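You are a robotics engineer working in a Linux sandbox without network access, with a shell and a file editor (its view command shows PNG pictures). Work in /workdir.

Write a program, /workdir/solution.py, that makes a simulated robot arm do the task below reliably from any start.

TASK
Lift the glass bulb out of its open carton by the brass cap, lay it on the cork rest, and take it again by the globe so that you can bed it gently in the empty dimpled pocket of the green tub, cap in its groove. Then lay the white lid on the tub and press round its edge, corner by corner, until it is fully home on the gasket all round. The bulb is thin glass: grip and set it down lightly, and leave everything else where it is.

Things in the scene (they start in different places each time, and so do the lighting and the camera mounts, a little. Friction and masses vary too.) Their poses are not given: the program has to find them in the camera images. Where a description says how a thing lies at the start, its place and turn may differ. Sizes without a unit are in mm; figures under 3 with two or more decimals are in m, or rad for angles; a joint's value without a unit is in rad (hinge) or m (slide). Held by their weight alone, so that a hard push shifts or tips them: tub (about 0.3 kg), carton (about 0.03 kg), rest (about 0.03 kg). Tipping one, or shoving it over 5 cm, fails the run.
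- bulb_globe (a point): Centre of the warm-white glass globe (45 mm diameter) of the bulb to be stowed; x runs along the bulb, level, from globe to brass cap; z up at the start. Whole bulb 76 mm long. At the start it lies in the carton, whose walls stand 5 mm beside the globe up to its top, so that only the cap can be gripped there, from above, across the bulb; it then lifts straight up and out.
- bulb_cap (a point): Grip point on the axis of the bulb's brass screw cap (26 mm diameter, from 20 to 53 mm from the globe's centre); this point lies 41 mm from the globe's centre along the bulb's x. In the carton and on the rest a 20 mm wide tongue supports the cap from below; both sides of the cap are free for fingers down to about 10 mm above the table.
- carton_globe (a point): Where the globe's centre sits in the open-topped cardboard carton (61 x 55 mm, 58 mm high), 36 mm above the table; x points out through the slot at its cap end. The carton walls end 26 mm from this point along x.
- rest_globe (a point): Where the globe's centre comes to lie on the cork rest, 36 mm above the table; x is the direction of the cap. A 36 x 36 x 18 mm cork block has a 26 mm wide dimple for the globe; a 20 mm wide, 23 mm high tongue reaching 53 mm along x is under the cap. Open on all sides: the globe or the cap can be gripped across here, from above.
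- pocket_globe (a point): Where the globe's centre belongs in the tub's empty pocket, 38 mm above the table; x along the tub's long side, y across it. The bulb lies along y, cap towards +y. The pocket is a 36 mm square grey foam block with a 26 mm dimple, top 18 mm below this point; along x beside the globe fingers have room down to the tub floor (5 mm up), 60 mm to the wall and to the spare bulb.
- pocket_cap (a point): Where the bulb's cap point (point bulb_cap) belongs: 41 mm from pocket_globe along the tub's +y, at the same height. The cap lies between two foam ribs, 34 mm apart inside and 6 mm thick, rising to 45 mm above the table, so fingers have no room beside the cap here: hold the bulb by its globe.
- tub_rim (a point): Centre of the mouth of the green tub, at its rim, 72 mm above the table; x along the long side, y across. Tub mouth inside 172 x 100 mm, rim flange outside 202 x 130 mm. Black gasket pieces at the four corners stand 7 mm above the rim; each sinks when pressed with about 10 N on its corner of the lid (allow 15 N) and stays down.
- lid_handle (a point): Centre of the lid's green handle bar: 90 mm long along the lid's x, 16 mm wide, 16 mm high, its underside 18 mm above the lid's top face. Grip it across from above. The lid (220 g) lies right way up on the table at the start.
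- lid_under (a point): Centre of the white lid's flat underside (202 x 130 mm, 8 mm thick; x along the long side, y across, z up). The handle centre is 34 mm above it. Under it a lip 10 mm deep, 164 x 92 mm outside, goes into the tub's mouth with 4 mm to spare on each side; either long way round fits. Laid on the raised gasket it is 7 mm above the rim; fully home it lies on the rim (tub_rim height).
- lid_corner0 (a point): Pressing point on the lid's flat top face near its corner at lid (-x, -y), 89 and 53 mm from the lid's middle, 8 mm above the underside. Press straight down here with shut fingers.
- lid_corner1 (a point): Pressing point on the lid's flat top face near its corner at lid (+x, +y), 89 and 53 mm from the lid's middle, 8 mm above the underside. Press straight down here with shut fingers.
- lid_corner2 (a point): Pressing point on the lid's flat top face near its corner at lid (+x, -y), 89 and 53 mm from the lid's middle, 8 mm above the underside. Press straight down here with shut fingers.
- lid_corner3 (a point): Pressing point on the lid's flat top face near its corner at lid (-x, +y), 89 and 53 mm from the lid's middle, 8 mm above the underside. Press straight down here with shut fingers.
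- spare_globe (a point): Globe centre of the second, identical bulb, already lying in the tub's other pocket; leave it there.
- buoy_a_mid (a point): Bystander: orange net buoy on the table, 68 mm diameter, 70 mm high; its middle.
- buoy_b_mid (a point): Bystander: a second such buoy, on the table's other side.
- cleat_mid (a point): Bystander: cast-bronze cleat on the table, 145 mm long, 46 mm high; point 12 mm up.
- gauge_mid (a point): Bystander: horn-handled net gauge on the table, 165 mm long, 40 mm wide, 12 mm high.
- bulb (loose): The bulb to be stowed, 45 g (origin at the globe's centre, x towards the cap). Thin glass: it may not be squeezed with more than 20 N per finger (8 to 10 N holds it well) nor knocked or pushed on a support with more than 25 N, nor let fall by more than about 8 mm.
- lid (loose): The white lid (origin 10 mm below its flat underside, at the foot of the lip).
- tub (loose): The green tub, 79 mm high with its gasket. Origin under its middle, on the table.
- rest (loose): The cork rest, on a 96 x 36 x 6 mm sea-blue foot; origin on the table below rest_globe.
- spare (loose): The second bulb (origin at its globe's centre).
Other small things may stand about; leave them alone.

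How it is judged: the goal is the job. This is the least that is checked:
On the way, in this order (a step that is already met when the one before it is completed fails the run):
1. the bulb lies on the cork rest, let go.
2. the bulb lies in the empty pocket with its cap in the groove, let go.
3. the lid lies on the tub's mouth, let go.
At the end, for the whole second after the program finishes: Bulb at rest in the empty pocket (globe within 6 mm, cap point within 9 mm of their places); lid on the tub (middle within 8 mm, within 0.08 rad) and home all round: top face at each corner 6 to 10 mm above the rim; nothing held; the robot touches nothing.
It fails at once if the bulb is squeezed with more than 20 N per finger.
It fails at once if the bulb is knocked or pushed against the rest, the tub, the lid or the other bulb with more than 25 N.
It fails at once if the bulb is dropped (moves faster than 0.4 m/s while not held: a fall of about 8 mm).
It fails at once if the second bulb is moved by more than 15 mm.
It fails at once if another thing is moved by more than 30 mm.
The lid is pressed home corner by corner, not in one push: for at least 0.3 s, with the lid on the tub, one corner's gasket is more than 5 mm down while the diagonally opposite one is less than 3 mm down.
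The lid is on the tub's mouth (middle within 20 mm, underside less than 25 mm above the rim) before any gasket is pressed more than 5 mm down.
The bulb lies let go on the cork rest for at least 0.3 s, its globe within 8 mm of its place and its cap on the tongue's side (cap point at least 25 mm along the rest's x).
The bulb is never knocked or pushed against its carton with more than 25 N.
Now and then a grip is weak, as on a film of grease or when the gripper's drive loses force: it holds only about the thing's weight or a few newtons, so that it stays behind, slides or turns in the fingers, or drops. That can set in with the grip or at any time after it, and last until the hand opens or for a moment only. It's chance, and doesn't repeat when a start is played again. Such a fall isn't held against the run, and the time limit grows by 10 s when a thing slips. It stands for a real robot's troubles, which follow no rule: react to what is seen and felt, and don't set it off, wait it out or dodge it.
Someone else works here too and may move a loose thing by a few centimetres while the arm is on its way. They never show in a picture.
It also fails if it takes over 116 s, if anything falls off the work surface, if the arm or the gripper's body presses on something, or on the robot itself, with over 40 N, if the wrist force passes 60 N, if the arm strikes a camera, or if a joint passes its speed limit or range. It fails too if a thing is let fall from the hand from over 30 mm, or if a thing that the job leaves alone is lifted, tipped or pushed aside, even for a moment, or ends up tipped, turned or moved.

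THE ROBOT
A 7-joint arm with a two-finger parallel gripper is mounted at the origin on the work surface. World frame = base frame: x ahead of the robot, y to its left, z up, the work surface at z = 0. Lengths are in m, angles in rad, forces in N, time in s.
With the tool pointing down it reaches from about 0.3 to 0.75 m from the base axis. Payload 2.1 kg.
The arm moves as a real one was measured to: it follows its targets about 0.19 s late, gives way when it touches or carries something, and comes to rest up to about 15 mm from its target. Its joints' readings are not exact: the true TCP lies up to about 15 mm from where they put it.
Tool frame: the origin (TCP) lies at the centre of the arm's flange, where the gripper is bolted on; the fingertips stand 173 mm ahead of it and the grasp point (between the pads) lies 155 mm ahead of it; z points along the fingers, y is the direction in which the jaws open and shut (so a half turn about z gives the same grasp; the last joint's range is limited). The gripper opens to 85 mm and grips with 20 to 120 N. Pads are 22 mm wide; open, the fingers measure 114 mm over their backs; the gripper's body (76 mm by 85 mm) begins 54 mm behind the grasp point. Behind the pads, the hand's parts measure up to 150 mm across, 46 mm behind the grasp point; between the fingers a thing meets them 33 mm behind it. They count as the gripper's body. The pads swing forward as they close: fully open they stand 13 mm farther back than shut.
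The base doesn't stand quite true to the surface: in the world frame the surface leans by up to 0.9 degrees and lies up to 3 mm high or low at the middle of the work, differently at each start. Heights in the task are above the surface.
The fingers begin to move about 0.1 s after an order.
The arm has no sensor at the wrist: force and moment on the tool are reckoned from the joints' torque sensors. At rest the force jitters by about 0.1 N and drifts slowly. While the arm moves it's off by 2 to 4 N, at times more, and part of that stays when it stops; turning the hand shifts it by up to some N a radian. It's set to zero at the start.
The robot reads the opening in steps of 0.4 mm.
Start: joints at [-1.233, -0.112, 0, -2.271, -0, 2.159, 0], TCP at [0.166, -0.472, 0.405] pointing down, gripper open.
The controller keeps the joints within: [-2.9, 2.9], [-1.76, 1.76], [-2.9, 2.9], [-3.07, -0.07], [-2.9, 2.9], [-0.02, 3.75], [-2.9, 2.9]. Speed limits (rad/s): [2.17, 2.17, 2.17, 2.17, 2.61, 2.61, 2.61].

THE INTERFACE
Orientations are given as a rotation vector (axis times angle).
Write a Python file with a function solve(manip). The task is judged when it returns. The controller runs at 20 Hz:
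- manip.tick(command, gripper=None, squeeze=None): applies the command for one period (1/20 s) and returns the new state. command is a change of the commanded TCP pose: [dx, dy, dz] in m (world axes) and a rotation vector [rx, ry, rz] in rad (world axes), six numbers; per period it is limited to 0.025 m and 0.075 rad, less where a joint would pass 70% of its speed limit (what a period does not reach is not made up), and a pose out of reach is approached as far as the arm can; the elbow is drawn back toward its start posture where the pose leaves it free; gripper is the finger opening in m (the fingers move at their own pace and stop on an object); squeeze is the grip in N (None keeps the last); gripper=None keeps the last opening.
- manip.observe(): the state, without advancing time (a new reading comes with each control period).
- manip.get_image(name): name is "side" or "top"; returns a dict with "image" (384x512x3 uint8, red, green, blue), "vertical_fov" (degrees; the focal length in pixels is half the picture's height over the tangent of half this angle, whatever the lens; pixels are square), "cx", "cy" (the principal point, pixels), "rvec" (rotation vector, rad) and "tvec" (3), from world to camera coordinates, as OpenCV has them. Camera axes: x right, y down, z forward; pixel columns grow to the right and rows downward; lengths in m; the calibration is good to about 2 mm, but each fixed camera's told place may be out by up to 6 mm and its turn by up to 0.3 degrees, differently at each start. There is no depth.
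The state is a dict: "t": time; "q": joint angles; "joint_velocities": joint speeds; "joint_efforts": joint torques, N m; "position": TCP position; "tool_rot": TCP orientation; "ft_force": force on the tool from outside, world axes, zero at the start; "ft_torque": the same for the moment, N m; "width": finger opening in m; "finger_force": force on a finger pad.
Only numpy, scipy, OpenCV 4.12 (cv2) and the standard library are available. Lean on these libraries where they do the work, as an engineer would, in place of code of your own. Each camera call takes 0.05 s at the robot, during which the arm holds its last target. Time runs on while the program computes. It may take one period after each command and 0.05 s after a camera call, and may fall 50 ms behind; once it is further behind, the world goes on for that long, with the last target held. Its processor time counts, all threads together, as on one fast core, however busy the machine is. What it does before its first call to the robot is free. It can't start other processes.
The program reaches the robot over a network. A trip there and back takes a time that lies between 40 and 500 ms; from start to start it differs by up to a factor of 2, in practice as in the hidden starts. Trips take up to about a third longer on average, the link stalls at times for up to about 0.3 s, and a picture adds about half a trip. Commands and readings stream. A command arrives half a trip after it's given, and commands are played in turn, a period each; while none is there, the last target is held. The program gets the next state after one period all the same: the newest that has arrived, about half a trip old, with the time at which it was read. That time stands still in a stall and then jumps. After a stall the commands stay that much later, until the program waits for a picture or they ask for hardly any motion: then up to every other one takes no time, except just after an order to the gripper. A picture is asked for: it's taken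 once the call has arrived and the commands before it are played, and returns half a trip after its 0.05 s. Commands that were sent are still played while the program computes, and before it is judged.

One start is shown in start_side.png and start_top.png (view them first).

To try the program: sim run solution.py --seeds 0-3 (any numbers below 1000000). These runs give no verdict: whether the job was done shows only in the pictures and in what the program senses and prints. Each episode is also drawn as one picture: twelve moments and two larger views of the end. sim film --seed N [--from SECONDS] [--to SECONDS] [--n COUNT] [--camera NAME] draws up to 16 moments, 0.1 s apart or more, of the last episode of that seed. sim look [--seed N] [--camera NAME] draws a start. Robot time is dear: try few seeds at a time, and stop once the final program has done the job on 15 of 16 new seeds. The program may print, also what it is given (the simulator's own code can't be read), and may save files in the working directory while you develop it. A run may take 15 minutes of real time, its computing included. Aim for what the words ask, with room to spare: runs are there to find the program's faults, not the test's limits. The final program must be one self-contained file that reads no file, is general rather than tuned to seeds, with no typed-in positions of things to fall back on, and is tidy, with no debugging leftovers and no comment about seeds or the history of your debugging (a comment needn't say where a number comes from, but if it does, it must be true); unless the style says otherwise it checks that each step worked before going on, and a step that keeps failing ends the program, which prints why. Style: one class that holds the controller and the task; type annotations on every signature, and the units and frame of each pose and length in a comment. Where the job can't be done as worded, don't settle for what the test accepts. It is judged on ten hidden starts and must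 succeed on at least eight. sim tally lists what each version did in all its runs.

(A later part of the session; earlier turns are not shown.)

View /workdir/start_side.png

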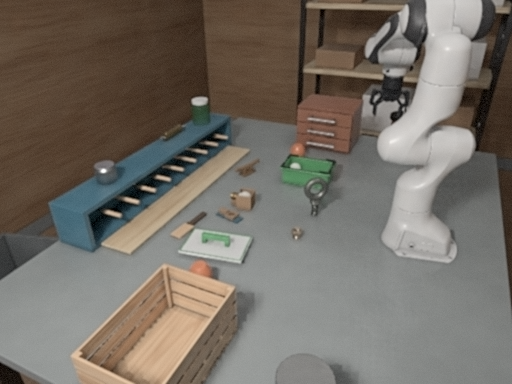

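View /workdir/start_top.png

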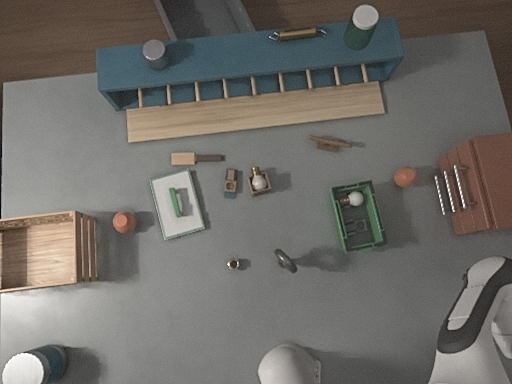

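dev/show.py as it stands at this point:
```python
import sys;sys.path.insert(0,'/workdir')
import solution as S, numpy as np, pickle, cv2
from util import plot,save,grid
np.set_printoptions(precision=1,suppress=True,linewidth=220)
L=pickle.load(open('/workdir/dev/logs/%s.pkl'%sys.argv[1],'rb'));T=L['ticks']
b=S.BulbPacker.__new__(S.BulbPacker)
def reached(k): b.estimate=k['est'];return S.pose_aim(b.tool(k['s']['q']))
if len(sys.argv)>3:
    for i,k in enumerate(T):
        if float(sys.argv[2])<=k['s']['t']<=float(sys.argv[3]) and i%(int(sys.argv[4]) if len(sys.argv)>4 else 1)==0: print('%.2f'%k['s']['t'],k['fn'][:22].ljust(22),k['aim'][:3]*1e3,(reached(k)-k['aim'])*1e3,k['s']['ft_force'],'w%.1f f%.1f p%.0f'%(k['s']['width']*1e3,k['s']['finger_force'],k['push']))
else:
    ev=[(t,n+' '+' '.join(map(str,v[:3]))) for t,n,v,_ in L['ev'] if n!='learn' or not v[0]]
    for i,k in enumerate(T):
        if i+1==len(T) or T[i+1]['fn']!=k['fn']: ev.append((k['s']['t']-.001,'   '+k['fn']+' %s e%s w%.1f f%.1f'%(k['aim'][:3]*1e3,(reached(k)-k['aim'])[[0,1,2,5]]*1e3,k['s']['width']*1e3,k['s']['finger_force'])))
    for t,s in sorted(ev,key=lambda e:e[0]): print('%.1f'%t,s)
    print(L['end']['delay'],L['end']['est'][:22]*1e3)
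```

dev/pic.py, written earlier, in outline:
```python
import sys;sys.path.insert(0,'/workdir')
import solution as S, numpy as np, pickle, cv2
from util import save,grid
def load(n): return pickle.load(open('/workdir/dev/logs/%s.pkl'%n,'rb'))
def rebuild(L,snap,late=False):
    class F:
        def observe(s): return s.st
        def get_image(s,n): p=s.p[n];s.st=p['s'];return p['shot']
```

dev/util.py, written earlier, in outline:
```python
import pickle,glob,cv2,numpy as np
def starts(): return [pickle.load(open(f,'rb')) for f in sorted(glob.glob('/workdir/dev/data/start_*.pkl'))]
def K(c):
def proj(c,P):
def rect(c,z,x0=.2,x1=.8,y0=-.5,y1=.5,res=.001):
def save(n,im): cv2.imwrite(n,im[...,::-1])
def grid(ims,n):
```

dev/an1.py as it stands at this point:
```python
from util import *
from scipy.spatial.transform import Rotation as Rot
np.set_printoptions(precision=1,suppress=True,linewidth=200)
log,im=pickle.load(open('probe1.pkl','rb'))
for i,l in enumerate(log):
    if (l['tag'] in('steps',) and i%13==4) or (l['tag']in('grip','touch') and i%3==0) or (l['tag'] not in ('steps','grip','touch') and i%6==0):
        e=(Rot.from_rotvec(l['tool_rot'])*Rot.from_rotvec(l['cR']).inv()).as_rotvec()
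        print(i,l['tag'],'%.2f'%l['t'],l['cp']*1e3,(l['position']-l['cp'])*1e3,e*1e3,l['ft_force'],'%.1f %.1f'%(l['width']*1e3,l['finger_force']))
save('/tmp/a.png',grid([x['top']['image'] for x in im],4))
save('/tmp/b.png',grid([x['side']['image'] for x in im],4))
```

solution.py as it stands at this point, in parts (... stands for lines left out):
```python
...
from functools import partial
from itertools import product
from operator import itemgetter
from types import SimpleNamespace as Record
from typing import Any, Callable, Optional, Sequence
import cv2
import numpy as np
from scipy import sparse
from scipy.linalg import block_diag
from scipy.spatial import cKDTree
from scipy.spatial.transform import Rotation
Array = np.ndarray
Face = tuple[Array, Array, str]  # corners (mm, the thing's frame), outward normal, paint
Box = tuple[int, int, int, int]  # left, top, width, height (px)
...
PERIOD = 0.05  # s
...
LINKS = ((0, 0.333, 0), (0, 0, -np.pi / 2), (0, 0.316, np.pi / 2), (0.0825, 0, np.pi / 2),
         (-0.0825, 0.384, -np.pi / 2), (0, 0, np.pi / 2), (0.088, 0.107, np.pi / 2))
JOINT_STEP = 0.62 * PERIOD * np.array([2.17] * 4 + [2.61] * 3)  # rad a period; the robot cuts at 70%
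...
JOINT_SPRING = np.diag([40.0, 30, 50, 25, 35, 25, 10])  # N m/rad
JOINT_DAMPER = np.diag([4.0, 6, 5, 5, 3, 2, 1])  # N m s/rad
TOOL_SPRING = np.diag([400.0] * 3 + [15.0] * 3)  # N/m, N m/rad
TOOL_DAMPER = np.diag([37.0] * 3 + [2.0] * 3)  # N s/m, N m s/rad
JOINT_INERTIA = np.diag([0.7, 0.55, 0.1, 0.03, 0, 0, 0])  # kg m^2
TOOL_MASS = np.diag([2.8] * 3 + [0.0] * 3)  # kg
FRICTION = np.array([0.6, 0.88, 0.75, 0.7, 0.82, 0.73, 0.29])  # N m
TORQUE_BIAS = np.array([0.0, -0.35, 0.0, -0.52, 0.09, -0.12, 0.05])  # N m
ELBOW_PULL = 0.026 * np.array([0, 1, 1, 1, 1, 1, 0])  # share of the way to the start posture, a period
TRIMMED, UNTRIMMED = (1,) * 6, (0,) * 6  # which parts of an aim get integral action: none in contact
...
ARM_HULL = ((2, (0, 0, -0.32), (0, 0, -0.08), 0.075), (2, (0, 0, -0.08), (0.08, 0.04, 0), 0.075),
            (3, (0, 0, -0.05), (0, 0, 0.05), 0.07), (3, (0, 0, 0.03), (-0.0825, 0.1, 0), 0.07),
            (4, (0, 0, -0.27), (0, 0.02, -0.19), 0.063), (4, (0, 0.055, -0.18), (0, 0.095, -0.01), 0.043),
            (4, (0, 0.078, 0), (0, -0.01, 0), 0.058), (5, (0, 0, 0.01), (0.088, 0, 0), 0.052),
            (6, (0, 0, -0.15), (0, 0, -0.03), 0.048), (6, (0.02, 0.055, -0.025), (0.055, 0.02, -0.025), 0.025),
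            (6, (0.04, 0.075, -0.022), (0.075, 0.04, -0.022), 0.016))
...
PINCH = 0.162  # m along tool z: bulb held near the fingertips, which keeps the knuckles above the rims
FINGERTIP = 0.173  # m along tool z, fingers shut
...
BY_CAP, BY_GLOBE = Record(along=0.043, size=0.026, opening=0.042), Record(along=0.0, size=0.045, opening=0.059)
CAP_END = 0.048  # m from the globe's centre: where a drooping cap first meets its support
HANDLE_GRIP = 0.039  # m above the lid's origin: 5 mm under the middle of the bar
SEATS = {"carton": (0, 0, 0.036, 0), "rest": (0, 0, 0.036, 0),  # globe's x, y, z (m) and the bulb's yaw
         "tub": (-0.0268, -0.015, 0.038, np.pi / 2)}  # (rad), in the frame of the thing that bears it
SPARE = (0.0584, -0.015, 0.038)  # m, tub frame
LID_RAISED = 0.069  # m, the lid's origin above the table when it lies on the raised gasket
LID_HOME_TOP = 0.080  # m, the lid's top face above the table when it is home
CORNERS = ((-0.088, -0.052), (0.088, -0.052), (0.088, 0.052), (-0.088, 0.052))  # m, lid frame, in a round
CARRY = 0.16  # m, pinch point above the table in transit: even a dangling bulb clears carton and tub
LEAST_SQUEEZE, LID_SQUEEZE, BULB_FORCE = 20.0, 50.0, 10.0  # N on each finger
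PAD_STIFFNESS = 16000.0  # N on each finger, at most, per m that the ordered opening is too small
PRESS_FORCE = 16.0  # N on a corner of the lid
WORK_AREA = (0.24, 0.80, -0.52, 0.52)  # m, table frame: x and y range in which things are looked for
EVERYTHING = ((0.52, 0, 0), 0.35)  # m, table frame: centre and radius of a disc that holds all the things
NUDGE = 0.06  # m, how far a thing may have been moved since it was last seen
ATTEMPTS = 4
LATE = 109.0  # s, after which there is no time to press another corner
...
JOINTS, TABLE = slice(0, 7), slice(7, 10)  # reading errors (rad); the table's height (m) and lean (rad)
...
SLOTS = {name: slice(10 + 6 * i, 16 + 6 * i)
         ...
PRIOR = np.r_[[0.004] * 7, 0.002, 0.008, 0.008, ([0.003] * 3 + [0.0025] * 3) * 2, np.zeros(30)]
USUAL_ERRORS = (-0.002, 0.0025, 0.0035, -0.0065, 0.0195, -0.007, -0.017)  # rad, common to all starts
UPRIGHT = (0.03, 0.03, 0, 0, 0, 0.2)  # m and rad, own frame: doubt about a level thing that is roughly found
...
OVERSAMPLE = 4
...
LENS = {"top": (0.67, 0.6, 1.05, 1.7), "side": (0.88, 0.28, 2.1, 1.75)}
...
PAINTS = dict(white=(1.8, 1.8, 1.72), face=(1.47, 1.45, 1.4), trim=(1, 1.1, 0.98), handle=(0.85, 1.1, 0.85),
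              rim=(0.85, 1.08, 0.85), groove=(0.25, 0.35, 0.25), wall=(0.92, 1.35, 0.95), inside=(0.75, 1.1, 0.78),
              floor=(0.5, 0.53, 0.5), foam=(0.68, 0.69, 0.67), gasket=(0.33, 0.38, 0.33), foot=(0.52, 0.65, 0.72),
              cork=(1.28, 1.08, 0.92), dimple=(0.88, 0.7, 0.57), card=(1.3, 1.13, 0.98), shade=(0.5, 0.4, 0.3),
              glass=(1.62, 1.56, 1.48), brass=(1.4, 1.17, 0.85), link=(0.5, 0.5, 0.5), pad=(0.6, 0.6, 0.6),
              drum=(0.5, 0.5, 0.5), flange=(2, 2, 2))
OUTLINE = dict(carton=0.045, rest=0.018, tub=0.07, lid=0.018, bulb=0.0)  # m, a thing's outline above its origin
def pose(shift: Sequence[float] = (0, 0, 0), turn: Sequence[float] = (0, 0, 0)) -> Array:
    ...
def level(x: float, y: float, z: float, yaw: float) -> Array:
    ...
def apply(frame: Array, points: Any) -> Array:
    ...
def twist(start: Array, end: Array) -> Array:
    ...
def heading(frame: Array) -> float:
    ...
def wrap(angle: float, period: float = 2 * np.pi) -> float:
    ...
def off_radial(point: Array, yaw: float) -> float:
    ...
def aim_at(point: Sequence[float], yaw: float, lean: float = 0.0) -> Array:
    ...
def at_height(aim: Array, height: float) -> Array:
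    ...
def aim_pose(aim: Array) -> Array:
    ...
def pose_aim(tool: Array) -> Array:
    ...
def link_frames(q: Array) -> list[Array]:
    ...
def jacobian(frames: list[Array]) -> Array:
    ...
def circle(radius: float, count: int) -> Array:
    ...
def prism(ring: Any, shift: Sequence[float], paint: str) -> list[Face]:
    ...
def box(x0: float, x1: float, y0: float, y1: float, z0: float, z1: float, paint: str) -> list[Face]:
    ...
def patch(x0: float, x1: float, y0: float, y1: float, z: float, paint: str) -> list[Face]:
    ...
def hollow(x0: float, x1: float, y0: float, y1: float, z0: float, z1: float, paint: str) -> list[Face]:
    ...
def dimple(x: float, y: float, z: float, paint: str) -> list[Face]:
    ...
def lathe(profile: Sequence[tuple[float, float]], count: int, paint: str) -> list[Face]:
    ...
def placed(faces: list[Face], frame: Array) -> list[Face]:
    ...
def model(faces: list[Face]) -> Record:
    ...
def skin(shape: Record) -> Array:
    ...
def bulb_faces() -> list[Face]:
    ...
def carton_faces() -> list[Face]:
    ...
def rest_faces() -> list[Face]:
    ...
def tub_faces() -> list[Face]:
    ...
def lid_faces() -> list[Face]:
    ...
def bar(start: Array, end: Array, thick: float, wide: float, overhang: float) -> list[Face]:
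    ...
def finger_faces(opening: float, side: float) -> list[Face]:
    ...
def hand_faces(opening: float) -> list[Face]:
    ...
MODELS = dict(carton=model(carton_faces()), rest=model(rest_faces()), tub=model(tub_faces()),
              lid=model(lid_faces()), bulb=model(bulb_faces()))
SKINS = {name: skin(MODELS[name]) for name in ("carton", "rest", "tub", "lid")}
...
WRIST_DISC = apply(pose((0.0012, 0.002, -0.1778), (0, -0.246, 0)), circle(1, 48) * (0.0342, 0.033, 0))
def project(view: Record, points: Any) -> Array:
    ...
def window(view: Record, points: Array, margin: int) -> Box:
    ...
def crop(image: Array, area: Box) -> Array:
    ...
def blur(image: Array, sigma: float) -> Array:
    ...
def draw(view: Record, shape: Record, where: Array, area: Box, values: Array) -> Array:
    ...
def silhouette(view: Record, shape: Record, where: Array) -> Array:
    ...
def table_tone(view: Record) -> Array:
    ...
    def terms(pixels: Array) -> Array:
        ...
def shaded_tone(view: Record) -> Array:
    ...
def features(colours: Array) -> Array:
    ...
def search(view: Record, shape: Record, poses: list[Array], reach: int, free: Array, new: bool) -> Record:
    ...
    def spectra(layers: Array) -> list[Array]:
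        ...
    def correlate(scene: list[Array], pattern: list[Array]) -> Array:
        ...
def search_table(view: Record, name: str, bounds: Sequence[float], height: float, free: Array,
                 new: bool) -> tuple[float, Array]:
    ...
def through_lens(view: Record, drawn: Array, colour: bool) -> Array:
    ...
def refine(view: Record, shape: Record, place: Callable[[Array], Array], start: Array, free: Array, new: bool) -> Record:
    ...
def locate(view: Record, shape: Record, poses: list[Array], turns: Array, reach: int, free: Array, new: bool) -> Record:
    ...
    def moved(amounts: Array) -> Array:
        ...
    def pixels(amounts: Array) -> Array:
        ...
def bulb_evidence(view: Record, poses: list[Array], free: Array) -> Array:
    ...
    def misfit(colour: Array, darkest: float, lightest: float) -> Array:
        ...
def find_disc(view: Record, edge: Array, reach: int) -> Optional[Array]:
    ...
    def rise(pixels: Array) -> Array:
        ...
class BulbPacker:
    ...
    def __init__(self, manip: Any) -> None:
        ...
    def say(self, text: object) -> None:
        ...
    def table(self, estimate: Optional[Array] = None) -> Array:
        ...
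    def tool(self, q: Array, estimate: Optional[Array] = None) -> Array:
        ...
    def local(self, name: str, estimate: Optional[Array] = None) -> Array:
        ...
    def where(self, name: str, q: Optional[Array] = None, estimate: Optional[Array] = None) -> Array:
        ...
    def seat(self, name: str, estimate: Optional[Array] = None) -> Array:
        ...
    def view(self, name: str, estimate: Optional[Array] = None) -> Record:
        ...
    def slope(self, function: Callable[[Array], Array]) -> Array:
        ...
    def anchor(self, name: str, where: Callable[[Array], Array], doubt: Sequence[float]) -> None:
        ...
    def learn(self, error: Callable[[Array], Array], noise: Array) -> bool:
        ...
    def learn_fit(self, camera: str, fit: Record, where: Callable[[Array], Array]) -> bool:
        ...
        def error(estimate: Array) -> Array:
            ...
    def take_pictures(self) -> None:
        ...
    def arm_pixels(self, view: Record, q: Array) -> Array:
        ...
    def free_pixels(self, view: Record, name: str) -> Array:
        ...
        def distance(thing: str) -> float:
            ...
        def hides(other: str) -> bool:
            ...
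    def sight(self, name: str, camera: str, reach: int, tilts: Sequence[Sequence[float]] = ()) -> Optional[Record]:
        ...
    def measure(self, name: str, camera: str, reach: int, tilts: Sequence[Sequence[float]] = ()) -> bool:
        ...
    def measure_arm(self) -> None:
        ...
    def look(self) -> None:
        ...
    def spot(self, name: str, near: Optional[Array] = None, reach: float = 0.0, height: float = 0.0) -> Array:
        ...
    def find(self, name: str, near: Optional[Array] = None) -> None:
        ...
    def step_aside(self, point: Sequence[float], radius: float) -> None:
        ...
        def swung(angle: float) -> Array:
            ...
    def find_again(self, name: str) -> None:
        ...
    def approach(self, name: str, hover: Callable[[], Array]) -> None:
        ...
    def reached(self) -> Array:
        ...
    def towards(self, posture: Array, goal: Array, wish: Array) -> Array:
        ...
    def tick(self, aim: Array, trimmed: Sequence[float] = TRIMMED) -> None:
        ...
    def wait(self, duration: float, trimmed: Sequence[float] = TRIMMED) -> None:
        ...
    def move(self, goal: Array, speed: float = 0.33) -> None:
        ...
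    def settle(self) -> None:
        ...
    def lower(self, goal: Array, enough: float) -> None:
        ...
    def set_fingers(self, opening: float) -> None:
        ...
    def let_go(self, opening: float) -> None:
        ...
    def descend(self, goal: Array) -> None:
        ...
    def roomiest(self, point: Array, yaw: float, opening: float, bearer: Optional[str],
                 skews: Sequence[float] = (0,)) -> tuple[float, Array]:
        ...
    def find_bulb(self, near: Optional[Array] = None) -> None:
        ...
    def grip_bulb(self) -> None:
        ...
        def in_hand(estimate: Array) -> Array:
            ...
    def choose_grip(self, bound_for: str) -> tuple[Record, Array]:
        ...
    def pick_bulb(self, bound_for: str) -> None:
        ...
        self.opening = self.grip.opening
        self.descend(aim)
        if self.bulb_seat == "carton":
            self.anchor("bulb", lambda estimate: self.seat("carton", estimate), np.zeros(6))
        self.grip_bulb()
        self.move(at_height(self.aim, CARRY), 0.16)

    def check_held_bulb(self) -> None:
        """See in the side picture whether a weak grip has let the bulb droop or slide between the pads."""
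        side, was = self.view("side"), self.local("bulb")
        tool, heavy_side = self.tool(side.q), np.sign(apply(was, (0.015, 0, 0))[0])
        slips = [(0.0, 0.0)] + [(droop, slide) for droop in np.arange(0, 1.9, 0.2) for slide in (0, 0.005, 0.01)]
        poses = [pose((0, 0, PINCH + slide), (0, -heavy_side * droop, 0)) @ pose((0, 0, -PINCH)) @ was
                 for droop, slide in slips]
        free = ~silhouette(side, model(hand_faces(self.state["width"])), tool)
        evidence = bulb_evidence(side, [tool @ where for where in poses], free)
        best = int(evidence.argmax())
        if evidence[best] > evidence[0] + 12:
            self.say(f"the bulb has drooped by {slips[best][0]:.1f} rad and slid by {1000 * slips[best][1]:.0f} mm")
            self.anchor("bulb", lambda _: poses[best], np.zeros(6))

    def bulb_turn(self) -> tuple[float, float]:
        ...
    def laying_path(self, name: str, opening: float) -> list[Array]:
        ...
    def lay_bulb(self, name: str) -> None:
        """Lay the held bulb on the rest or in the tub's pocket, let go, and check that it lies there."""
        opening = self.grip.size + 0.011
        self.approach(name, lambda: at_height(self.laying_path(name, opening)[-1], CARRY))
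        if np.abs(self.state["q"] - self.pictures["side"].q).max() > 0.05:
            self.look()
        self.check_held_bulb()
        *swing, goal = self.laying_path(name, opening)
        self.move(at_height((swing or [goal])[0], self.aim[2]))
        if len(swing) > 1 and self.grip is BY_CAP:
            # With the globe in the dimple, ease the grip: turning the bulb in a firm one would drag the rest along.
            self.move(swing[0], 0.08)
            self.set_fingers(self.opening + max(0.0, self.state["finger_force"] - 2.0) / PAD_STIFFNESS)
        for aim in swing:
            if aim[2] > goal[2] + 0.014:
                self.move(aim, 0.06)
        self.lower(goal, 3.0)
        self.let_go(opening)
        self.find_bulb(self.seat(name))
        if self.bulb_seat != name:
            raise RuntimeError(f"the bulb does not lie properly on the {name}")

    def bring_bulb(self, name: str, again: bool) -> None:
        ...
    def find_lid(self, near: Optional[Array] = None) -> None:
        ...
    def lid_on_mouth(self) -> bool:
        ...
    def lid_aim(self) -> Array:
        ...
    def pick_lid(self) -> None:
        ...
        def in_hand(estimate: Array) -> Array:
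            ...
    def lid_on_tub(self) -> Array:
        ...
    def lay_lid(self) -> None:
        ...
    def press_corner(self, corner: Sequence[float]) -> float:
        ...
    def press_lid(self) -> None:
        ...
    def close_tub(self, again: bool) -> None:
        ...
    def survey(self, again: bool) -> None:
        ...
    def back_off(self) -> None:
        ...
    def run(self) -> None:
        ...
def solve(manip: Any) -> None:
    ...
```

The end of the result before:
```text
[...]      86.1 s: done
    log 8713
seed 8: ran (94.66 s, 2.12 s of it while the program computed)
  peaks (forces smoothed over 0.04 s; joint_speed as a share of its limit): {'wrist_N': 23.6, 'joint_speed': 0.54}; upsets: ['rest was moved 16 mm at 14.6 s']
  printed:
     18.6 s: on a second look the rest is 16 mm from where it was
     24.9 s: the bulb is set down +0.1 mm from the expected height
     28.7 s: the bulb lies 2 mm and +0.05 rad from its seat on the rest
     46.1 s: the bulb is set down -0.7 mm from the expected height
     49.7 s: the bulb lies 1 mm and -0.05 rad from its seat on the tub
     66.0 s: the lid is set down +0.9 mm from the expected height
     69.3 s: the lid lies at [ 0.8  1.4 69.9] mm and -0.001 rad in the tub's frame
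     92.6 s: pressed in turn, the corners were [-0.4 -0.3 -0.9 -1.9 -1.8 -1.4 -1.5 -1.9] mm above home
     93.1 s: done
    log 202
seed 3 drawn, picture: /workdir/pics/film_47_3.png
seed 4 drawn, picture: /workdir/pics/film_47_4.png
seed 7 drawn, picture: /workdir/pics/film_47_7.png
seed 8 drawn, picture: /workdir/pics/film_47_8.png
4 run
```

```bash
cd /workdir/dev; export OMP_NUM_THREADS=1; for n in 3066 7786 8713 202; do cp logs/$n.pkl logs/e_$n.pkl; done; python show.py 3066 | cut -c1-130 | awk '$1>13 && $1<19'; python show.py 202 | cut -c1-130 | awk '$1>10 && $1<25'; python show.py 7786 | grep check_held;  python show.py 7786 29 33 3 | cut -c1-160; python - <<'EOF'
import pic,cv2
from util import save,grid
tiles=[]
for n,t0,t1,ks in(('e_3066',16,19,'sight'),('e_7786',30,36,'check_held_bulb')):
    L=pic.load(n)
    for t,k,v,snap in L['ev']:
        if k==ks and v[0]=='bulb' and t0<t<t1:
            b=pic.rebuild(L,snap)
            for cam in('top','side'):
                im=pic.tile(b,v[0],cam,v[3] if v[2] and cam==v[1] else None);cv2.putText(im,'%s %s'%(n,v[2]),(3,15),0,.55,(255,255,255),2);tiles.append(im)
save('/tmp/a.png',grid(tiles,4))
EOF
```

View /tmp/a.png

```text
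13.2    move<pick_bulb<bring_bulb [457.2  99.5 160. ] e[  0.9   0.4 -18.8  -1.6] w25.6 f9.1
13.7    move<approach<lay_bulb [550.   89.7 160. ] e[-88.7   9.2   3.3 115.8] w26.0 f0.0
13.8 say the bulb slipped out of the fingers
14.2    let_go<back_off<run [550.   89.7 160. ] e[ 11.7  -2.8   3.9 -10.2] w37.4 f0.0
15.6    move<step_aside<find_bulb [384.  350.6 160. ] e[ 25.4 -22.    0.6 -64. ] w38.1 f0.0
15.9    wait<look<step_aside [384.  350.6 160. ] e[-2.9  2.   1.2  6.1] w38.1 f0.0
16.5 spot tub [549. 253.   0.] 0.00 score 0.79
16.5 sight tub top 0.93 mv0.2 sh1.00
16.5 spot bulb [544. 100.  36.] 0.90 score 0.60
16.5 sight bulb top None
16.5 say the bulb lies 6 mm and +1.16 rad from its seat on the rest
16.5 sight bulb top None
16.5 say what looks most like the bulb does not fit its shape
17.4    let_go<back_off<run [384.3 351.  159.5] e[ 1.1 -2.3  0.8 -3.7] w49.1 f0.0
17.7    move<back_off<run [384.3 351.  160. ] e[ 1.1 -2.4  0.1 -4. ] w50.2 f0.0
18.0    move<step_aside<find_bulb [384.  350.6 160. ] e[ 0.8 -1.   0.2 -2.9] w50.2 f0.0
18.2    wait<look<step_aside [384.  350.6 160. ] e[ 0.5 -0.6  0.2 -3.1] w50.2 f0.0
18.8 spot tub [549. 253.   0.] 0.00 score 0.79
18.8 sight tub top 0.93 mv0.2 sh1.00
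18.8 spot bulb [544.  97.  36.] 1.12 score 0.61
18.8 sight bulb top None
18.8 say the bulb lies 4 mm and +1.39 rad from its seat on the rest
18.8 sight bulb top None
18.8 say what looks most like the bulb does not fit its shape
10.1    settle<descend<pick_bulb [506.1 -97.9  36. ] e[-1.1 -0.2  0.6 -0.3] w42.0 f0.0
12.3    set_fingers<grip_bulb<pick_bulb [506.1 -97.9  36. ] e[ 0.2  0.   2.  -3.7] w25.6 f9.2
13.5    move<pick_bulb<bring_bulb [506.1 -97.9 160. ] e[  1.1   0.  -17.2  -3.1] w25.6 f9.2
14.9    move<approach<lay_bulb [660.1 129.8 160. ] e[-16.9 -33.8   1.9 -76.8] w25.6 f9.1
15.1    wait<look<approach [660.1 129.8 160. ] e[-2.   2.4 -0.5  0.7] w25.6 f9.1
15.9 sight rest top None
15.9 sight rest side 0.95 mv4.1 sh1.00
17.6    move<step_aside<find_again [456.3 249.3 160. ] e[ 31.4  -5.7  -0.9 -40.6] w25.6 f9.1
17.8    wait<look<step_aside [456.3 249.3 160. ] e[-1.4  2.4  0.8  0.7] w25.6 f9.1
18.6 spot rest [630. 132.   0.] 0.22 score 0.78
18.6 sight rest top 0.80 mv0.9 sh1.00
18.6 sight rest side 0.96 mv0.2 sh1.00
18.6 say on a second look the rest is 16 mm from where it was
20.0    move<approach<lay_bulb [669.  143.8 160. ] e[-29.2  17.1   2.7  39.9] w25.6 f9.1
20.3    wait<look<approach [669.  143.8 160. ] e[-0.3 -4.7 -1.4 -4. ] w25.6 f9.1
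21.0 sight rest top None
21.0 sight rest side 0.95 mv0.0 sh1.00
21.0 check_held_bulb bulb side 135 135 #0
21.4    move<lay_bulb<bring_bulb [668.9 144.1 159.8] e[-0.2 -3.5 -2.7 -2.5] w25.6 f9.1
22.9    move<lower<lay_bulb [668.9 144.1  51.6] e[-1.  -0.5 11.7  1.9] w25.6 f9.1
23.3    settle<lower<lay_bulb [668.9 144.1  51.6] e[-0.7 -0.4 -1.6  1.9] w25.6 f9.1
24.9 say the bulb is set down +0.1 mm from the expected height
14.5 check_held_bulb bulb side 132 132 #0
33.6 check_held_bulb bulb side 40 40 #0
29.13 set_fingers<grip_bulb< [470.9  32.7  36. ] [ 0.9  0.2  1.  -0.5 -2.5 -1.7] [5.6 1.2 2.9] w44.5 f6.3 p0
29.28 set_fingers<grip_bulb< [470.9  32.7  36. ] [ 1.   0.2  1.  -0.5 -2.5 -1.7] [5.5 1.3 2.9] w44.5 f6.4 p0
29.43 set_fingers<grip_bulb< [470.9  32.7  36. ] [ 1.   0.2  1.  -0.5 -2.6 -1.7] [5.6 1.2 2.6] w44.5 f6.4 p0
29.58 set_fingers<grip_bulb< [470.9  32.7  36. ] [ 0.9  0.2  1.  -0.5 -2.5 -1.7] [5.4 1.1 3. ] w44.1 f8.5 p0
29.73 set_fingers<grip_bulb< [470.9  32.7  36. ] [ 1.   0.2  1.  -0.5 -2.6 -1.7] [5.6 1.3 2.9] w44.1 f9.3 p0
29.88 move<pick_bulb<bring_b [470.9  32.7  36.6] [ 1.   0.2  0.4 -0.5 -2.6 -1.7] [5.5 1.1 2.8] w44.1 f9.3 p0
30.03 move<pick_bulb<bring_b [470.9  32.7  44.9] [ 1.   0.2 -7.9 -0.5 -2.5 -1.7] [5.5 1.2 2.9] w44.1 f9.3 p0
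30.18 move<pick_bulb<bring_b [470.9  32.7  65. ] [  0.8   0.2 -27.6  -0.4  -2.   -1.7] [6.2 1.1 1. ] w44.1 f9.2 p0
30.32 move<pick_bulb<bring_b [470.9  32.7  89.7] [  0.2   0.3 -45.9   0.4   1.7  -1.7] [ 6.9  1.8 -2.9] w44.1 f9.3 p0
30.48 move<pick_bulb<bring_b [470.9  32.7 114.5] [  0.    0.6 -50.2   1.4   3.9  -0.4] [ 7.1  1.8 -3.1] w44.1 f9.3 p0
30.62 move<pick_bulb<bring_b [470.9  32.7 138.7] [ -0.    0.8 -49.5   1.8   4.3   1.3] [ 5.6  1.7 -2. ] w44.1 f9.3 p0
30.78 move<pick_bulb<bring_b [470.9  32.7 155.2] [  0.9   1.  -37.6   1.8   3.1   2.1] [ 6.5  1.1 -1.5] w44.1 f9.3 p0
30.93 move<pick_bulb<bring_b [470.9  32.7 159.9] [  0.9   1.1 -17.9   1.5   2.6   2.3] [ 6.5  0.2 -2.4] w44.1 f9.3 p0
31.08 move<approach<lay_bulb [471.2  32.  160. ] [ 0.1  1.8 -1.5  1.5  1.1 -1.2] [ 5.9 -0.2 -2.1] w44.5 f2.0 p0
31.23 move<approach<lay_bulb [475.2  22.3 160. ] [ -4.2  11.4   2.7   1.3  -0.3 -48.2] [ 6.3 -0.7 -2.7] w44.5 f1.9 p0
31.38 move<approach<lay_bulb [483.8  -1.6 160. ] [ -12.8   34.4    2.7    0.4   -0.  -158.9] [ 5.8  0.2 -2.5] w44.5 f1.9 p0
31.53 move<approach<lay_bulb [492.7 -32.2 160. ] [ -18.9   53.9    1.6   -1.2    1.5 -245. ] [ 5.   0.6 -0.5] w44.1 f7.1 p0
31.68 move<approach<lay_bulb [499.7 -64.  160. ] [ -17.    59.9    1.    -2.5   -0.1 -268.2] [ 7.   1.1 -0.7] w44.1 f9.2 p0
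31.83 move<approach<lay_bulb [504.6 -96.8 160. ] [ -12.4   59.7    0.6   -4.4   -0.2 -268.7] [ 6.7  0.6 -0.3] w44.1 f9.2 p0
31.98 move<approach<lay_bulb [ 507.3 -130.4  160. ] [  -8.5   62.5    0.3   -4.5    0.8 -276.9] [7.2 1.4 1. ] w44.1 f9.2 p0
32.13 move<approach<lay_bulb [ 507.7 -164.8  160. ] [  -4.    62.5    0.2   -4.4    2.1 -268.8] [ 6.   1.  -1.6] w44.1 f9.2 p0
32.28 move<approach<lay_bulb [ 505.8 -199.7  160. ] [   0.3   64.1    0.2   -4.1    3.1 -268.6] [ 7.9  2.7 -2.3] w44.1 f9.2 p0
32.42 move<approach<lay_bulb [ 502. -232.  160.] [   4.3   64.1    0.2   -3.6    4.1 -264.6] [ 8.5  3.9 -2.3] w44.1 f9.2 p0
32.58 move<approach<lay_bulb [ 499.  -249.7  160. ] [   4.9   45.2    0.2   -2.7    4.9 -186.6] [10.1  3.9 -1.3] w44.1 f9.2 p0
32.73 move<approach<lay_bulb [ 498.4 -252.7  160. ] [  1.1  16.5   0.1  -1.3   4.5 -74.8] [9.5 3.6 1.1] w44.1 f9.2 p0
32.88 wait<look<approach     [ 498.4 -252.7  160. ] [ -2.2  -0.5  -0.3  -0.1   2.7 -12.1] [6.8 3.4 0.7] w44.1 f9.2 p0
```

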